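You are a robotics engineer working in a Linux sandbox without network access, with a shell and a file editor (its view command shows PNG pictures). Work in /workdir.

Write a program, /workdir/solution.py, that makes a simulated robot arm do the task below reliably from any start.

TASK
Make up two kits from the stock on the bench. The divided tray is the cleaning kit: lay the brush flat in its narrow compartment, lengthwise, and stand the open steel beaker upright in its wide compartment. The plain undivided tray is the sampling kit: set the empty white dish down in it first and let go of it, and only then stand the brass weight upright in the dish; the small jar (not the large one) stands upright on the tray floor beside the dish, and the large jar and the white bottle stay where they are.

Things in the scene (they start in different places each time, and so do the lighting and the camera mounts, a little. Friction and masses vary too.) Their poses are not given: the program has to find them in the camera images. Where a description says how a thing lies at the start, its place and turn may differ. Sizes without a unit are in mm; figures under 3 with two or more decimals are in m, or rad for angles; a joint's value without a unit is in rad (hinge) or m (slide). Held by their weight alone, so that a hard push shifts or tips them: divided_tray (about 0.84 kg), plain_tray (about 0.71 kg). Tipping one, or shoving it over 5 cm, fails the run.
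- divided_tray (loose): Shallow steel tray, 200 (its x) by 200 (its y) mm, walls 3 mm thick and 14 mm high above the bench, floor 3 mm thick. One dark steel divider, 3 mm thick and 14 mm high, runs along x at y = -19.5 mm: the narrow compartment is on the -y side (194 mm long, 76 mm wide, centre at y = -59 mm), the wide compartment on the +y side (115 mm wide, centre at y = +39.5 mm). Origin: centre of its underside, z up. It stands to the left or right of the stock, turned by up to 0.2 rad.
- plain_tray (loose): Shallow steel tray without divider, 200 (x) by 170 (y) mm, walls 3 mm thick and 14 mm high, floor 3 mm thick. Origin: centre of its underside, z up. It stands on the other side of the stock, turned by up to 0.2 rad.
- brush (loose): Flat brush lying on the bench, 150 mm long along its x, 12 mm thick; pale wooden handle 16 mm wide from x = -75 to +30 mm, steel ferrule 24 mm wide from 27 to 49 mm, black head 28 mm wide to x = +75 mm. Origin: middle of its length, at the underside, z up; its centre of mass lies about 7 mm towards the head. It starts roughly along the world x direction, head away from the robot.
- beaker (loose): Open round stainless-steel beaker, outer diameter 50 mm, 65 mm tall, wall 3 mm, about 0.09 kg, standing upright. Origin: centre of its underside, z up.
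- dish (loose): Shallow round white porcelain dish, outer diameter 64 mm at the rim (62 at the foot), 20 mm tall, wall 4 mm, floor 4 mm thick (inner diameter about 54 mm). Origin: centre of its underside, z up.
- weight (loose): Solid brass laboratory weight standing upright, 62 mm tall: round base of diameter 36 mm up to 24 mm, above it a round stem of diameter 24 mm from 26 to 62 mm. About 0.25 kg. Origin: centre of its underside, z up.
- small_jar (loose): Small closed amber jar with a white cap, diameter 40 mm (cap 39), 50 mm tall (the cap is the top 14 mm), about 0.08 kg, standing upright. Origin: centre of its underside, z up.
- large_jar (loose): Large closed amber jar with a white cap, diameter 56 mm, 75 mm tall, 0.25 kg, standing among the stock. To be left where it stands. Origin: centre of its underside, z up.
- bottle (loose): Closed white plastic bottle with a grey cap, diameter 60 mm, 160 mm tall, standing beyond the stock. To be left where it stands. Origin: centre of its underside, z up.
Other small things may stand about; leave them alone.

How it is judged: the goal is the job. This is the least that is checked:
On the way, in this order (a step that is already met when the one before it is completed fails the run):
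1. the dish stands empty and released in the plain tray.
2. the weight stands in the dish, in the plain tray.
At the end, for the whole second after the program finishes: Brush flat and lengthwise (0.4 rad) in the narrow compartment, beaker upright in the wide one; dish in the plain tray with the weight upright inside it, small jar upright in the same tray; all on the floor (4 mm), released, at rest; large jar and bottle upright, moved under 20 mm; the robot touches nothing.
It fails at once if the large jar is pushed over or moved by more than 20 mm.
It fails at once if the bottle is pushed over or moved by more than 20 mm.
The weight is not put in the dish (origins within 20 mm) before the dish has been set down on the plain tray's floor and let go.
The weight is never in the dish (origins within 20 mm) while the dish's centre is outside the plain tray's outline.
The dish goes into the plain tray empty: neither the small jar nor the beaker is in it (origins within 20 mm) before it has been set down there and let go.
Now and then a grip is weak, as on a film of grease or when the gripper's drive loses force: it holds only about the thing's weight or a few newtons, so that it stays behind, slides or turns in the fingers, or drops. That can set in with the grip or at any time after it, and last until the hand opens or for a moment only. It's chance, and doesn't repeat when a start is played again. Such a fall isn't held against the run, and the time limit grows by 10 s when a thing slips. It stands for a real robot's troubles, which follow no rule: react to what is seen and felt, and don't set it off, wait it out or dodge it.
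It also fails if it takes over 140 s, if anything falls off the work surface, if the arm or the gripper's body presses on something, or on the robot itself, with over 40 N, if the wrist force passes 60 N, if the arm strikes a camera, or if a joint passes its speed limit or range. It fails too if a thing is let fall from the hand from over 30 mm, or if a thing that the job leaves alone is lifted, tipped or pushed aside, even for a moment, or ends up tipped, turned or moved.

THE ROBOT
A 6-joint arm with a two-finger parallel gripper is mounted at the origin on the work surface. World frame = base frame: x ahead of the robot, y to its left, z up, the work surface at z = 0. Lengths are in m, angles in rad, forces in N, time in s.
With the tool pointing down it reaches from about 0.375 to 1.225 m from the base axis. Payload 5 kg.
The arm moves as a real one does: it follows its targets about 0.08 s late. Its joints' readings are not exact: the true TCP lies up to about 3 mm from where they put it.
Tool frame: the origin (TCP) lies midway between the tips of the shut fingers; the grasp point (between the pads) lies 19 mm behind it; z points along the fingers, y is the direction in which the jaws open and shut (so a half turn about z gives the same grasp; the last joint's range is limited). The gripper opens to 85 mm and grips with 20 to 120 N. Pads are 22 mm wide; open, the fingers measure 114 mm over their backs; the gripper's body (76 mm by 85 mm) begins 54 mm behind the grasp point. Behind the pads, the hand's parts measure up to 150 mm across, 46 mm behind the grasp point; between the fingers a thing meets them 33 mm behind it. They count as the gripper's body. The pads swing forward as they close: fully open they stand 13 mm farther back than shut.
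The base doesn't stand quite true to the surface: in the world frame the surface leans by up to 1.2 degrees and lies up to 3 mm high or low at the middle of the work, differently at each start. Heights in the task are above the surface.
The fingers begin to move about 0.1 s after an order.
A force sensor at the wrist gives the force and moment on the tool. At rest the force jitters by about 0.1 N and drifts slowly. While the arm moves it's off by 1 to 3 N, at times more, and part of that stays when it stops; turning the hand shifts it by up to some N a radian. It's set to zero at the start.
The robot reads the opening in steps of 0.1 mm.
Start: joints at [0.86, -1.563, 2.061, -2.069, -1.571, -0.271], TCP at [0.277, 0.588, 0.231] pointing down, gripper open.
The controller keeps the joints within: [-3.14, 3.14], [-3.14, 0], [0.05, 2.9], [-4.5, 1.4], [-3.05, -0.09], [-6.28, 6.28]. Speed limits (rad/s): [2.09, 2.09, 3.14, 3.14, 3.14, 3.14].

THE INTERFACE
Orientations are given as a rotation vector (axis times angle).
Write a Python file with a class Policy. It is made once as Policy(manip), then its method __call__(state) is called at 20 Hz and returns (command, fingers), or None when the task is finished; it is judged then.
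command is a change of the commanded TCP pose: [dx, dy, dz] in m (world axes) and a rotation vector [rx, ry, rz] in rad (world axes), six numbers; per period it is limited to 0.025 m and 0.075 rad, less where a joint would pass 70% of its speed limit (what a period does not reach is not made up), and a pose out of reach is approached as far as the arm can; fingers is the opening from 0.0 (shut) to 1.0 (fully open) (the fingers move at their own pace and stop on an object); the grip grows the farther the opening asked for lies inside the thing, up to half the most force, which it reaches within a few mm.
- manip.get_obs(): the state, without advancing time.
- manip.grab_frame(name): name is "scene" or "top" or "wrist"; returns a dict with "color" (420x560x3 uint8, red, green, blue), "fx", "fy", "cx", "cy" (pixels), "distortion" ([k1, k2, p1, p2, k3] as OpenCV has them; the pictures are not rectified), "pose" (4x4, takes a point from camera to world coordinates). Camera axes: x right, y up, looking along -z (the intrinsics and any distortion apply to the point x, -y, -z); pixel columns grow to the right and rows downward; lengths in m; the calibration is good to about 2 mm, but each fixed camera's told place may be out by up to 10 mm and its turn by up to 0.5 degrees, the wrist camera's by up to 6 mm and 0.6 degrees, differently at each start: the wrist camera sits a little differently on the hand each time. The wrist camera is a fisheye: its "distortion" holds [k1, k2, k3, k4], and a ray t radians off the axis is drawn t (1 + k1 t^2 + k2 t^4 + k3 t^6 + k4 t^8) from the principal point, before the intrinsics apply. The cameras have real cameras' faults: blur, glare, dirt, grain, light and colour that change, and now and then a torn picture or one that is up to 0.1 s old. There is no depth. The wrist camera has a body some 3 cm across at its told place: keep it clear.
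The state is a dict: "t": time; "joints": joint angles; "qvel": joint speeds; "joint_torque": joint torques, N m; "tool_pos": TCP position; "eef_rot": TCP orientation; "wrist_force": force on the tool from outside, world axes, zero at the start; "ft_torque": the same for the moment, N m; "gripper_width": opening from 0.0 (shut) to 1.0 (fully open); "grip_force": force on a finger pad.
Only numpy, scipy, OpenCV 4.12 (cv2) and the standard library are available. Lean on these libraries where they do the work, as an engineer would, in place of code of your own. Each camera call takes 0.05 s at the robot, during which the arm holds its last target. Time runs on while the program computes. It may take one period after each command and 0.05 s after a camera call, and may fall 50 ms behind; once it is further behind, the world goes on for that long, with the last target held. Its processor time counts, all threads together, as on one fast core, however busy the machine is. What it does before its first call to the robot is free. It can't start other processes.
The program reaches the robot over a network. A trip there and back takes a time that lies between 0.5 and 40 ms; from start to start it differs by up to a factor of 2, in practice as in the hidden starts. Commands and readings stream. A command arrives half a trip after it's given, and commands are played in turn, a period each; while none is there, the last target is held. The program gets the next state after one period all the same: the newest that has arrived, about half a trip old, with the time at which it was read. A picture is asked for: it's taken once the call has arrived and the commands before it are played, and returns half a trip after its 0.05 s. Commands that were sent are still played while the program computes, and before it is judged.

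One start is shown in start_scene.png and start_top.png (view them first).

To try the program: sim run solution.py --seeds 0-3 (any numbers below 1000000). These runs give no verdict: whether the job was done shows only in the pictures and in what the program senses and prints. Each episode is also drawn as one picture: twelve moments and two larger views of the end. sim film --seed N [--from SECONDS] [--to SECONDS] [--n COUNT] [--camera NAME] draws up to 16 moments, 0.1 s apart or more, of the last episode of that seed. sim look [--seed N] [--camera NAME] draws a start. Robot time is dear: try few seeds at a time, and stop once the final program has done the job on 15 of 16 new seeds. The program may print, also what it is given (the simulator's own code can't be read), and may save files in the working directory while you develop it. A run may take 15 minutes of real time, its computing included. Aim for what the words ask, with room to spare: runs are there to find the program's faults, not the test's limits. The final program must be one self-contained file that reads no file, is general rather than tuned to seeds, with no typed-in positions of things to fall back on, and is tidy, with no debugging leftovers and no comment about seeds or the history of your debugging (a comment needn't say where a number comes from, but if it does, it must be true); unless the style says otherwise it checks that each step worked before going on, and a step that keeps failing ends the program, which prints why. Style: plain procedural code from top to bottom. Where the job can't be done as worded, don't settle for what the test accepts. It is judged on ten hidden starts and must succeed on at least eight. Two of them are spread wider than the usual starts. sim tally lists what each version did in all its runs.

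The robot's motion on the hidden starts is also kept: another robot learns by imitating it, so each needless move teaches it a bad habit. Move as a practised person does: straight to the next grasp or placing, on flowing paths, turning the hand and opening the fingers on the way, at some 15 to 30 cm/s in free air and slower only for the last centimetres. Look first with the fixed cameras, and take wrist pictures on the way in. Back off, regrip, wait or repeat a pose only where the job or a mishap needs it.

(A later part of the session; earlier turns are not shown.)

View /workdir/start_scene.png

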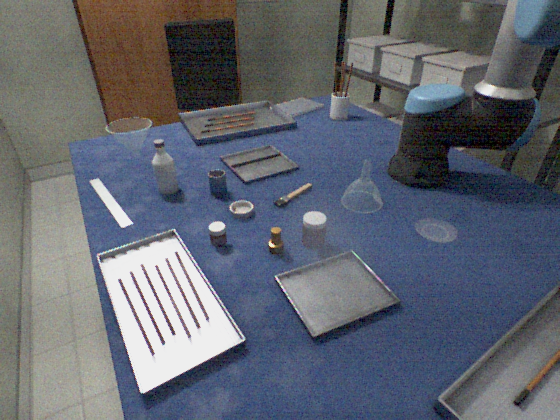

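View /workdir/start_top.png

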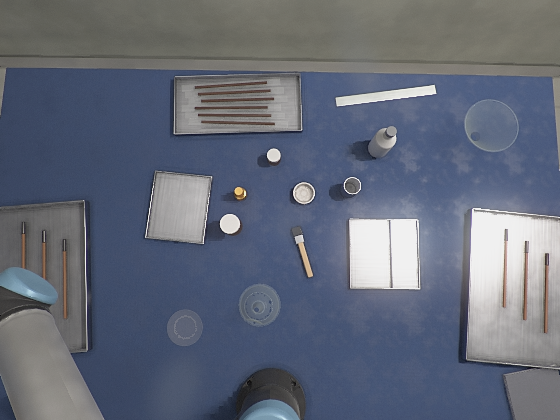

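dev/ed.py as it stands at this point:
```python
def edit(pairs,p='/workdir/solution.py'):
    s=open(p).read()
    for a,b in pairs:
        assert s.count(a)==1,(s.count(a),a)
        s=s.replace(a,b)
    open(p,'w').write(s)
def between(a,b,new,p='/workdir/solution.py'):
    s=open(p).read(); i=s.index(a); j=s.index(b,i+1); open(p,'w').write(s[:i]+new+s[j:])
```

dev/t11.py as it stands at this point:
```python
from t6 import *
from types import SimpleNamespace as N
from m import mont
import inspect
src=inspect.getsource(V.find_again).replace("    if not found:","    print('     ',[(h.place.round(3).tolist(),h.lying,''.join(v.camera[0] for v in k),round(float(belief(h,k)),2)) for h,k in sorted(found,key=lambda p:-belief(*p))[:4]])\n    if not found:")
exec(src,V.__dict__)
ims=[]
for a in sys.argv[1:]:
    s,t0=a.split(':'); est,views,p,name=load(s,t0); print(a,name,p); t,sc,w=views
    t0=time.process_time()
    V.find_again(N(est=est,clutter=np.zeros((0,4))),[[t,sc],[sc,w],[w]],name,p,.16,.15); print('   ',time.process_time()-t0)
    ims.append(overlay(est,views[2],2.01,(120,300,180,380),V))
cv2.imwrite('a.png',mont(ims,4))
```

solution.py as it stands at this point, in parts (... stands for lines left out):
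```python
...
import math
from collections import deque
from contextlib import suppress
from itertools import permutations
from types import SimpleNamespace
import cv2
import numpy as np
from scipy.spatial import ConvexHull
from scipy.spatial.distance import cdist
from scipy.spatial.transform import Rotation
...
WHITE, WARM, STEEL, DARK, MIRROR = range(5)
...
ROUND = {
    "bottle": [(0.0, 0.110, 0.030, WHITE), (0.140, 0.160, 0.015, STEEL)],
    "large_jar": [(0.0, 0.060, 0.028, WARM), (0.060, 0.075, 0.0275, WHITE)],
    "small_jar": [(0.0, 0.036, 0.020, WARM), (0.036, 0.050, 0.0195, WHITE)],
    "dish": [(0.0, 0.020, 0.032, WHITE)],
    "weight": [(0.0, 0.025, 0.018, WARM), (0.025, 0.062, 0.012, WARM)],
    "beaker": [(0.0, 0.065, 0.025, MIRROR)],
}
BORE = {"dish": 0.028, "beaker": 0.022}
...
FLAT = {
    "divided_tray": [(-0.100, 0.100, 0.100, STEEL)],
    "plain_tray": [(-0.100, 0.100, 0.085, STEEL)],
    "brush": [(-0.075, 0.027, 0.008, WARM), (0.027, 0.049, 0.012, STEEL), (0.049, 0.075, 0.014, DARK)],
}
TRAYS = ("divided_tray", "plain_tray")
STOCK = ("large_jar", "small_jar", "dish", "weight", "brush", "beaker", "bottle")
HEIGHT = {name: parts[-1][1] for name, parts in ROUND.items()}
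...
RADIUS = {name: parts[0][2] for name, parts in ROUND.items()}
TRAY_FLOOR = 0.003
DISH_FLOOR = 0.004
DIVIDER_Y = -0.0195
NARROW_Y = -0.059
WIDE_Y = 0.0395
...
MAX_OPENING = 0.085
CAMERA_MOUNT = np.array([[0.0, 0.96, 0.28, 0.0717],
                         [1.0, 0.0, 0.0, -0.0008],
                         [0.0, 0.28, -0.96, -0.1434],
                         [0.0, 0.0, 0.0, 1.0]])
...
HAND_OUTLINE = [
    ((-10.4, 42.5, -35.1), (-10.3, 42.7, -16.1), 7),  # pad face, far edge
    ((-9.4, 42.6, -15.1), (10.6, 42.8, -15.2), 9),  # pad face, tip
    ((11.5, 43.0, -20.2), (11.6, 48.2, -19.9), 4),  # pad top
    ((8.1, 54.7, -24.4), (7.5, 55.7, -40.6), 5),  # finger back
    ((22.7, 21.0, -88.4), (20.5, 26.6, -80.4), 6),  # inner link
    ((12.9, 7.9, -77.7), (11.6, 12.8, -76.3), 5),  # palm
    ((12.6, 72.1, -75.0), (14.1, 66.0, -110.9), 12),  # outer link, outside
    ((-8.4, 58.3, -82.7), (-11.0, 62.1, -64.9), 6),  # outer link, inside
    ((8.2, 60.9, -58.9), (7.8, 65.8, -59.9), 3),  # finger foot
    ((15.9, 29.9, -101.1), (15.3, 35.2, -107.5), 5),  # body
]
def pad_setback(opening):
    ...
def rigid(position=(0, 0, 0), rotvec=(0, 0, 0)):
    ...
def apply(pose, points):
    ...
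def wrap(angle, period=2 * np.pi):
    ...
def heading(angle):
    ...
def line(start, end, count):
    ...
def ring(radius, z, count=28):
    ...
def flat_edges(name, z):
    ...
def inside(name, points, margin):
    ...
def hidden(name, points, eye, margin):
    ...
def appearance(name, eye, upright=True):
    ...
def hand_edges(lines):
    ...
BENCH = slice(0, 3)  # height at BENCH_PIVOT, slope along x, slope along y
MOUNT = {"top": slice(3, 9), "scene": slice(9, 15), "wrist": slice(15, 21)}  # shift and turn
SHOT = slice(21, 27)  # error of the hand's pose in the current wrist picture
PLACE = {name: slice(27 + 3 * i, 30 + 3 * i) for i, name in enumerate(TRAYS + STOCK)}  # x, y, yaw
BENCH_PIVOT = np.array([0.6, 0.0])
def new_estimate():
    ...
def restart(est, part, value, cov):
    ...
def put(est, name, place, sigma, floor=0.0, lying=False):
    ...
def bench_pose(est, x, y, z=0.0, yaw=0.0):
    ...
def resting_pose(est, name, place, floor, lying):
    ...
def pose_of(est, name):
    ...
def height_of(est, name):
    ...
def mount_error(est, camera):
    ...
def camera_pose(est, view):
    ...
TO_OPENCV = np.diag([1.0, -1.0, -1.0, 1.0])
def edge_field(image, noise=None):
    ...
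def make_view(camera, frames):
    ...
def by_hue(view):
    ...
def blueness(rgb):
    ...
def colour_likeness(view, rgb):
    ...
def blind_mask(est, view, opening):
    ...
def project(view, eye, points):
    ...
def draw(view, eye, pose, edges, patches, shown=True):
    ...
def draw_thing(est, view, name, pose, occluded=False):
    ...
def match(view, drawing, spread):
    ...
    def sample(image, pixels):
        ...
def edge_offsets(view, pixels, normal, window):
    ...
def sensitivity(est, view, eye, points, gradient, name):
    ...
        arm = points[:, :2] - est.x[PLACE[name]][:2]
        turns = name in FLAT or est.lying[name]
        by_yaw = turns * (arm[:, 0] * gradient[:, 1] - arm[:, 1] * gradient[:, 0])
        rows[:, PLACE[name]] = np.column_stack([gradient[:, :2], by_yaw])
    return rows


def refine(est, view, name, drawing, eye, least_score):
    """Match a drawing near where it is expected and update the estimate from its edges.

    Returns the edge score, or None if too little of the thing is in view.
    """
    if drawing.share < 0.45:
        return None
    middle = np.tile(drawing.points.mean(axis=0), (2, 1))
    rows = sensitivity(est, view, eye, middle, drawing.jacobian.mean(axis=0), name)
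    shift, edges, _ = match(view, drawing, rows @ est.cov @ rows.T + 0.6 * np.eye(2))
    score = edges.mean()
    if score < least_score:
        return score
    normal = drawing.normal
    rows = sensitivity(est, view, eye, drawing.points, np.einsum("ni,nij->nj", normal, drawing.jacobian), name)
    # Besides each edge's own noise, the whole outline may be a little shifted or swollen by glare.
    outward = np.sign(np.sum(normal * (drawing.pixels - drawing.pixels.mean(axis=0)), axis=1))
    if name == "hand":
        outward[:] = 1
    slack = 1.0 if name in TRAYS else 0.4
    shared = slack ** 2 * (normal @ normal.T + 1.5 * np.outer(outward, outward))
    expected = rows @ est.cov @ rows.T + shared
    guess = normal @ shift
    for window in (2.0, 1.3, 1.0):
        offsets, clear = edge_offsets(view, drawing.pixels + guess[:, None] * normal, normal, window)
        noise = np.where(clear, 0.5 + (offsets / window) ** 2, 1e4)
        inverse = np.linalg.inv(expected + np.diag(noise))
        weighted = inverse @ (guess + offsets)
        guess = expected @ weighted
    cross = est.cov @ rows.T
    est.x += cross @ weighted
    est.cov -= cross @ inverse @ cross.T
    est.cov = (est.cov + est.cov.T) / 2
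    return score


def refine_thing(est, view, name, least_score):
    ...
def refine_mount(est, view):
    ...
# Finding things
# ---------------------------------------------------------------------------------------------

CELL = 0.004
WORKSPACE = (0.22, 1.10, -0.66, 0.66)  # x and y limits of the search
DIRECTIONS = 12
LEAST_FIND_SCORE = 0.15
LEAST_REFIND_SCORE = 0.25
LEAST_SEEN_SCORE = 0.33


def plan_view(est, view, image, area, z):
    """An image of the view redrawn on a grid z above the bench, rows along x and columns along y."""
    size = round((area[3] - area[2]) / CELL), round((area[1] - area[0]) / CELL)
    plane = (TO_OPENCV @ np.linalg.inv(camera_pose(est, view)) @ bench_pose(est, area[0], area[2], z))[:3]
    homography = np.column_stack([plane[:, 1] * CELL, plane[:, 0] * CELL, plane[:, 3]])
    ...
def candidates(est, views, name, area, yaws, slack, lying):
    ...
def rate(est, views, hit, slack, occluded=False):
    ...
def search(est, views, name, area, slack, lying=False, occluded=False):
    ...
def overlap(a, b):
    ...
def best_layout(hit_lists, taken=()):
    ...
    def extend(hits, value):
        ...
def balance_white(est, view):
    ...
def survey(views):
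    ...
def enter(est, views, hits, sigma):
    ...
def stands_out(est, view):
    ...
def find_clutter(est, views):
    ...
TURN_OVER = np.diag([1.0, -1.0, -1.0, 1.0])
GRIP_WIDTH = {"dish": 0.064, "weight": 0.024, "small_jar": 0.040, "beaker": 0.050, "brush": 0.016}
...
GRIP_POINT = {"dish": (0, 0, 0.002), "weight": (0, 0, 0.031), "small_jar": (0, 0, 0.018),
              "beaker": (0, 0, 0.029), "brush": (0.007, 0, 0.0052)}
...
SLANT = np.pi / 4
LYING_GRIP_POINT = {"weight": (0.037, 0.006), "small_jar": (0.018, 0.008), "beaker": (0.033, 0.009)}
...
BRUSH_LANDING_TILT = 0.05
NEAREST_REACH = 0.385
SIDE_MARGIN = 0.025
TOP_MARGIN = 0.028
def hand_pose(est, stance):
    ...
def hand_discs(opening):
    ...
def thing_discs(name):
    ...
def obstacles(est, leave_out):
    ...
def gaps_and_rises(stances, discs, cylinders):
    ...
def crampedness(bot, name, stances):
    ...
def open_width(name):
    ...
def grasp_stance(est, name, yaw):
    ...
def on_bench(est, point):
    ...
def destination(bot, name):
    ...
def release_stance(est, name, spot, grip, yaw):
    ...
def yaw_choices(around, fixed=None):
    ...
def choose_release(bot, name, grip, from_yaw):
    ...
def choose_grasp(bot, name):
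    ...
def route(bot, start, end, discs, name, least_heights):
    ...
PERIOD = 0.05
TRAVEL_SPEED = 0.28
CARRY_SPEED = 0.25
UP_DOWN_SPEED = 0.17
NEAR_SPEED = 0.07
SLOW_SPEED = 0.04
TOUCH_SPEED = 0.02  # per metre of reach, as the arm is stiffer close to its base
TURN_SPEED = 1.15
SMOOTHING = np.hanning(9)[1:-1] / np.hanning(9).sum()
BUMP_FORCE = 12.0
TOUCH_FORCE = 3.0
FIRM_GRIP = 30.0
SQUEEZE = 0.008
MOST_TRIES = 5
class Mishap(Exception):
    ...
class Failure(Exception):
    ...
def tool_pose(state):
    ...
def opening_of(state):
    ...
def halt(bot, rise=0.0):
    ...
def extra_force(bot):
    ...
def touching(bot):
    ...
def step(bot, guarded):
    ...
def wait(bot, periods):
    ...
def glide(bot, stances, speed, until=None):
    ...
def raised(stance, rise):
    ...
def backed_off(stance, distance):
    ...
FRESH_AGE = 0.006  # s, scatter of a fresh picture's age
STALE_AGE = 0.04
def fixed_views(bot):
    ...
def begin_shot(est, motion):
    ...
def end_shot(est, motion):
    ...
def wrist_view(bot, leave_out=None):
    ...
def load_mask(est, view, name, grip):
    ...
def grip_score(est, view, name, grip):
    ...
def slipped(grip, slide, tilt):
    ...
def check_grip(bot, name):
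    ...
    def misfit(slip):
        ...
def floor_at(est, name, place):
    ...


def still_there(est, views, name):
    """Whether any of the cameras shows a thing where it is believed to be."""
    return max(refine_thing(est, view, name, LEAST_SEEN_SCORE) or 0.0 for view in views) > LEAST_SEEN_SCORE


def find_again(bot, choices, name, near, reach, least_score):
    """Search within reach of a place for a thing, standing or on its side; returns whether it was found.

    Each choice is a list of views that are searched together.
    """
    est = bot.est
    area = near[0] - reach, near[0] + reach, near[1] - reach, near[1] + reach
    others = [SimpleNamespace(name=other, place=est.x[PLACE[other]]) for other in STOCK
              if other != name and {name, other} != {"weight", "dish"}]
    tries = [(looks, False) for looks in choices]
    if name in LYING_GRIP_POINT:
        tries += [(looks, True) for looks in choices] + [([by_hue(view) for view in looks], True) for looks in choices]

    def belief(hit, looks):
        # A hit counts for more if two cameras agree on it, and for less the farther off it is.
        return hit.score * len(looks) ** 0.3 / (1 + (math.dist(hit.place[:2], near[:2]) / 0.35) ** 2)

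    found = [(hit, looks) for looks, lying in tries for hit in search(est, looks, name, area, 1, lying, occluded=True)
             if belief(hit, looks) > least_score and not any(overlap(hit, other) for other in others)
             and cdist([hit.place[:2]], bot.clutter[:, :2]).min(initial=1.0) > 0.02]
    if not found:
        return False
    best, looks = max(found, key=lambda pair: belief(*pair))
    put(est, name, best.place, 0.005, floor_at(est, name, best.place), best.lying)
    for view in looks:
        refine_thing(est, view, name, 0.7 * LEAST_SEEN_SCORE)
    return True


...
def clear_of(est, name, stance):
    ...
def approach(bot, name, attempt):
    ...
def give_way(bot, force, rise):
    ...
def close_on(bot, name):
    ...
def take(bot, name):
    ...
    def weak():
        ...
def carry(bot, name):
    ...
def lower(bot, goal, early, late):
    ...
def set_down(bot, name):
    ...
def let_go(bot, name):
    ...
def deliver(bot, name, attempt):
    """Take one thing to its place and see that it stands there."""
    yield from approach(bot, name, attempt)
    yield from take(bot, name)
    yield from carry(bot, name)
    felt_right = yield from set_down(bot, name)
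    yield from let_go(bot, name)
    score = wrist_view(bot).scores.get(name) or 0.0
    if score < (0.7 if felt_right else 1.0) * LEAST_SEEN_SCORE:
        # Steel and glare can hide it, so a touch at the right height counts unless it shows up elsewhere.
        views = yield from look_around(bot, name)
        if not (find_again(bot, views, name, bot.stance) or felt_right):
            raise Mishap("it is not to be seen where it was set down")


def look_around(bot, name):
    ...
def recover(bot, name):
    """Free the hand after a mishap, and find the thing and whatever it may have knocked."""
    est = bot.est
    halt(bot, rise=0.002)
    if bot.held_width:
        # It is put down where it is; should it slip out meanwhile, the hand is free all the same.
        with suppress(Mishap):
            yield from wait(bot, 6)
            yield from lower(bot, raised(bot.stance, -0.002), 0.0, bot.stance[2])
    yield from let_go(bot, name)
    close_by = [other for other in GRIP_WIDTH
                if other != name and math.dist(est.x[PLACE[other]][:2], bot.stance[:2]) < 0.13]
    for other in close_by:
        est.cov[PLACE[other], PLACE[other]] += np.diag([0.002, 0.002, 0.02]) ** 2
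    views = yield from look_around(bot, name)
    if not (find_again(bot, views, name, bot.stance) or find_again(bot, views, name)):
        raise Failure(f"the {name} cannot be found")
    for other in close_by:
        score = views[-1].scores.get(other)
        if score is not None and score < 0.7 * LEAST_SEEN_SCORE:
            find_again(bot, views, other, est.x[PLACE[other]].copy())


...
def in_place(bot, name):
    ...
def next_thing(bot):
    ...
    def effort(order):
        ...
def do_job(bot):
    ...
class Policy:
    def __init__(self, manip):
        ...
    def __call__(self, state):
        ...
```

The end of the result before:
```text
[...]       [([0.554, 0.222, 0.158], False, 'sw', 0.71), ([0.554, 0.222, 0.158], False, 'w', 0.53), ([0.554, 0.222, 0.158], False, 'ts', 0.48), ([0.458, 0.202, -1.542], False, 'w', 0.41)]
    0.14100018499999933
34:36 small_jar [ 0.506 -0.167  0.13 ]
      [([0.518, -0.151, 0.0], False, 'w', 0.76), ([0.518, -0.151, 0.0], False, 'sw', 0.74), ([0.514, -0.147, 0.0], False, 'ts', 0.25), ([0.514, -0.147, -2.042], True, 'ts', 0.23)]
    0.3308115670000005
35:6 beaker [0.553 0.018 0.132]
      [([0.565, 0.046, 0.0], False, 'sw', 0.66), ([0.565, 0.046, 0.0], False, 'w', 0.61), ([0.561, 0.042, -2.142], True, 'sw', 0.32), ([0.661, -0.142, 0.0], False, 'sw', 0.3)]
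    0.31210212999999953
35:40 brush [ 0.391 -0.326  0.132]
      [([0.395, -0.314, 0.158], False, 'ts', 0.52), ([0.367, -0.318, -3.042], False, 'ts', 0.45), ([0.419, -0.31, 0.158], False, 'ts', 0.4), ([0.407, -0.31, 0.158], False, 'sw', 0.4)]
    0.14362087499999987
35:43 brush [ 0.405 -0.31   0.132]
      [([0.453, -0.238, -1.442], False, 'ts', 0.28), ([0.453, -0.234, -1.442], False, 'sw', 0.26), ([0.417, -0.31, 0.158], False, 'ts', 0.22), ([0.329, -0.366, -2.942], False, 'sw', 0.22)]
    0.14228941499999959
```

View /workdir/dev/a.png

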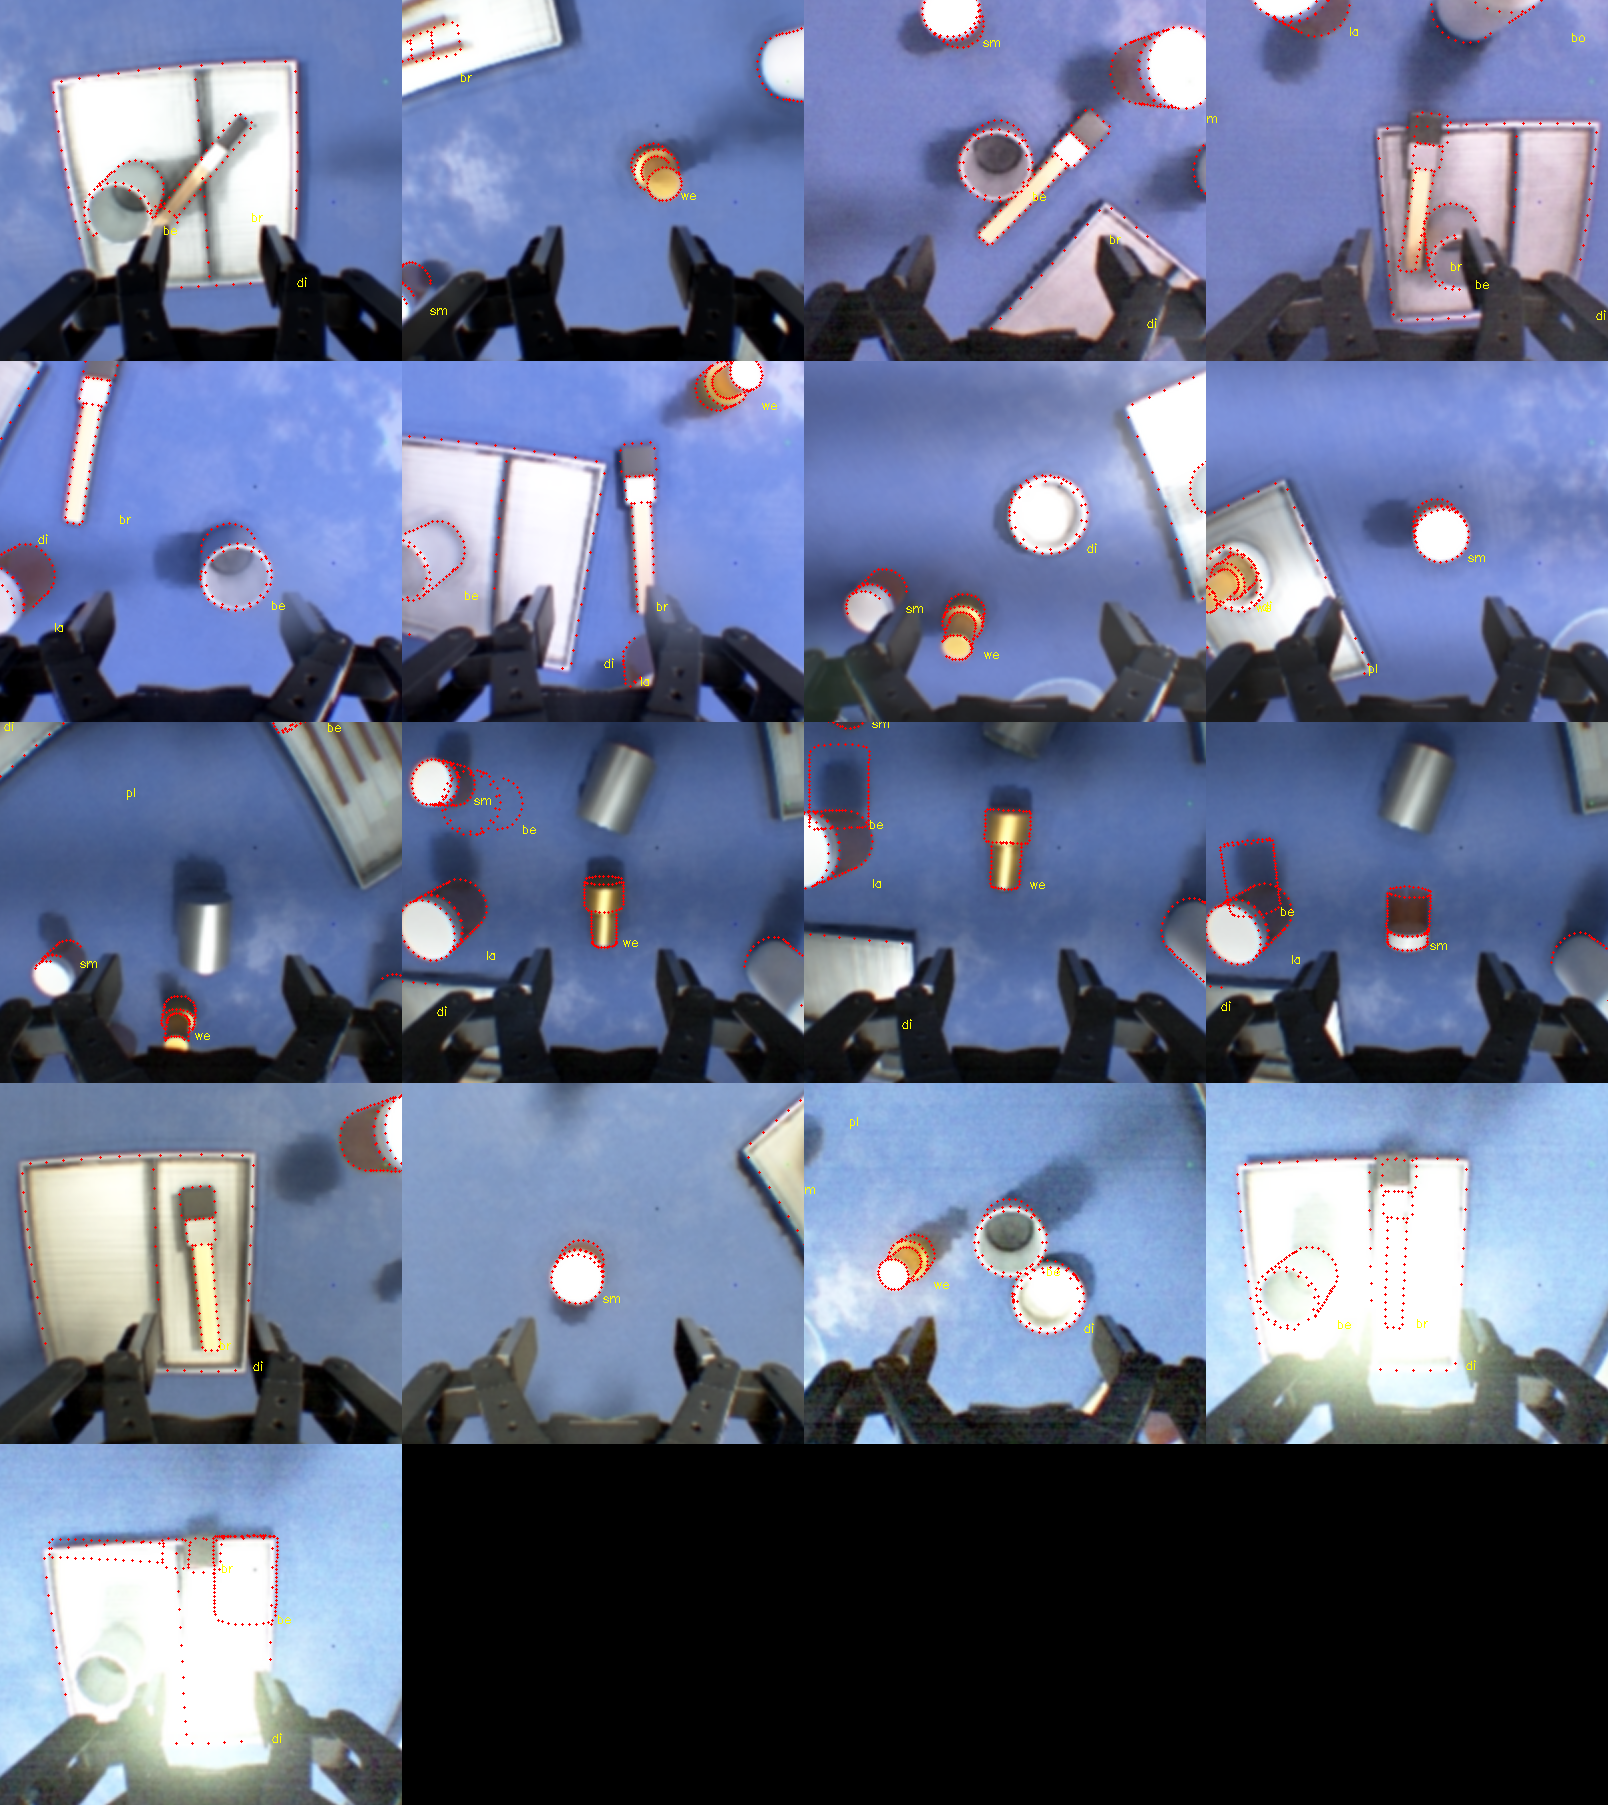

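```bash
cd /workdir/dev && python3 - <<'EOF'
from ed import *
edit([
("near[:2]) / 0.35) ** 2)","near[:2]) / 0.25) ** 2)"),
("    area = near[0] - reach, near[0] + reach, near[1] - reach, near[1] + reach\n",
 """    area = (*np.clip((near[0] - reach, near[0] + reach), *WORKSPACE[:2]),
            *np.clip((near[1] - reach, near[1] + reach), *WORKSPACE[2:]))
"""),
("""def find_again(bot, choices, name, near, reach, least_score):
    \"\"\"Search within reach of a place for a thing, standing or on its side; returns whether it was found.

    Each choice is a list of views that are searched together.
    \"\"\"
    est = bot.est
""","""def find_again(bot, views, name, near, reach, least_score):
    \"\"\"Search within reach of a place for a thing, standing or on its side; returns whether it was found.\"\"\"
    est = bot.est
    # The arm may be in either fixed camera's way, and glare in the wrist camera's.
    top, scene, wrist = views
    choices = [top, scene], [scene, wrist], [wrist]
"""),
("LEAST_REFIND_SCORE = 0.25\n","LEAST_REFIND_SCORE = 0.25\nLEAST_MOVED_SCORE = 0.45  # for a thing that is not known to have moved\n"),
("""        # Steel and glare can hide it, so a touch at the right height counts unless it shows up elsewhere.
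        views = yield from look_around(bot, name)
        if not (find_again(bot, views, name, bot.stance) or felt_right):
""","""        # Steel and glare can hide it, so a touch at the right height counts unless it shows up elsewhere.
        views = yield from look_around(bot, name)
        least_score = LEAST_MOVED_SCORE if felt_right else LEAST_REFIND_SCORE
        if not (still_there(bot.est, views, name) or find_again(bot, views, name, bot.stance, 0.12, least_score)
                or felt_right):
"""),
("""    if not (find_again(bot, views, name, bot.stance) or find_again(bot, views, name)):
        raise Failure(f"the {name} cannot be found")
    for other in close_by:
        score = views[-1].scores.get(other)
        if score is not None and score < 0.7 * LEAST_SEEN_SCORE:
            find_again(bot, views, other, est.x[PLACE[other]].copy())
""","""    if not (find_again(bot, views, name, bot.stance, 0.16, LEAST_REFIND_SCORE)
            or find_again(bot, views, name, bot.stance, 0.45, LEAST_FIND_SCORE)):
        raise Failure(f"the {name} cannot be found")
    for other in close_by:
        if not still_there(est, views, other):
            find_again(bot, views, other, est.x[PLACE[other]].copy(), 0.12, LEAST_MOVED_SCORE)
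"""),
])
EOF
sed -i 's/V.find_again(N(est=est,clutter=np.zeros((0,4))),\[\[t,sc\],\[sc,w\],\[w\]\],name,p,.16,.15)/V.find_again(N(est=est,clutter=np.zeros((0,4))),views,name,p,.45,.15)/' t11.py; python3 t11.py 13:21 19:19 35:40 35:51 16:20; awk 'length>120' ../solution.py; grep -n "def refine(" -A16 ../solution.py | head -20
```

```text
13:21 brush [ 0.4   -0.334  0.13 ]
      [([0.452, -0.216, -0.042], False, 'sw', 0.18), ([0.4, -0.196, -0.042], False, 'ts', 0.17), ([0.348, -0.212, -3.142], False, 'sw', 0.16), ([0.452, -0.216, -0.042], False, 'ts', 0.16)]
    0.21685958299999997
19:19 beaker [ 0.639 -0.001  0.16 ]
      [([0.62, -0.039, 1.058], True, 'w', 0.34), ([0.616, -0.043, 1.058], True, 'sw', 0.32), ([0.796, 0.129, -1.542], True, 'ts', 0.31), ([0.636, 0.005, -2.142], True, 'sw', 0.29)]
    0.48893866799999985
35:40 brush [ 0.391 -0.326  0.132]
      [([0.396, -0.312, 0.158], False, 'ts', 0.51), ([0.368, -0.32, -2.942], False, 'ts', 0.43), ([0.42, -0.308, 0.158], False, 'ts', 0.39), ([0.376, -0.28, -2.942], False, 'ts', 0.23)]
    0.2238892360000002
35:51 brush [0.915 0.235 0.134]
      [([0.809, 0.149, -1.542], False, 'w', 0.47), ([0.793, 0.157, -1.542], False, 'w', 0.42), ([0.829, 0.157, -1.542], False, 'sw', 0.41), ([0.833, 0.173, -1.642], False, 'sw', 0.4)]
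    0.24074078200000004
16:20 dish [ 0.48  -0.024  0.132]
      [([0.484, -0.066, 0.0], False, 'w', 0.67), ([0.484, -0.066, 0.0], False, 'sw', 0.52), ([0.488, -0.194, 0.0], False, 'ts', 0.25), ([0.496, -0.182, 0.0], False, 'sw', 0.18)]
    0.06341137499999983
439:def refine(est, view, name, drawing, eye, least_score):
440-    """Match a drawing near where it is expected and update the estimate from its edges.
441-
442-    Returns the edge score, or None if too little of the thing is in view.
443-    """
444-    if drawing.share < 0.45:
445-        return None
446-    middle = np.tile(drawing.points.mean(axis=0), (2, 1))
447-    rows = sensitivity(est, view, eye, middle, drawing.jacobian.mean(axis=0), name)
448-    shift, edges, _ = match(view, drawing, rows @ est.cov @ rows.T + 0.6 * np.eye(2))
449-    score = edges.mean()
450-    if score < least_score:
451-        return score
452-    normal = drawing.normal
453-    rows = sensitivity(est, view, eye, drawing.points, np.einsum("ni,nij->nj", normal, drawing.jacobian), name)
454-    # Besides each edge's own noise, the whole outline may be a little shifted or swollen by glare.
455-    outward = np.sign(np.sum(normal * (drawing.pixels - drawing.pixels.mean(axis=0)), axis=1))
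```

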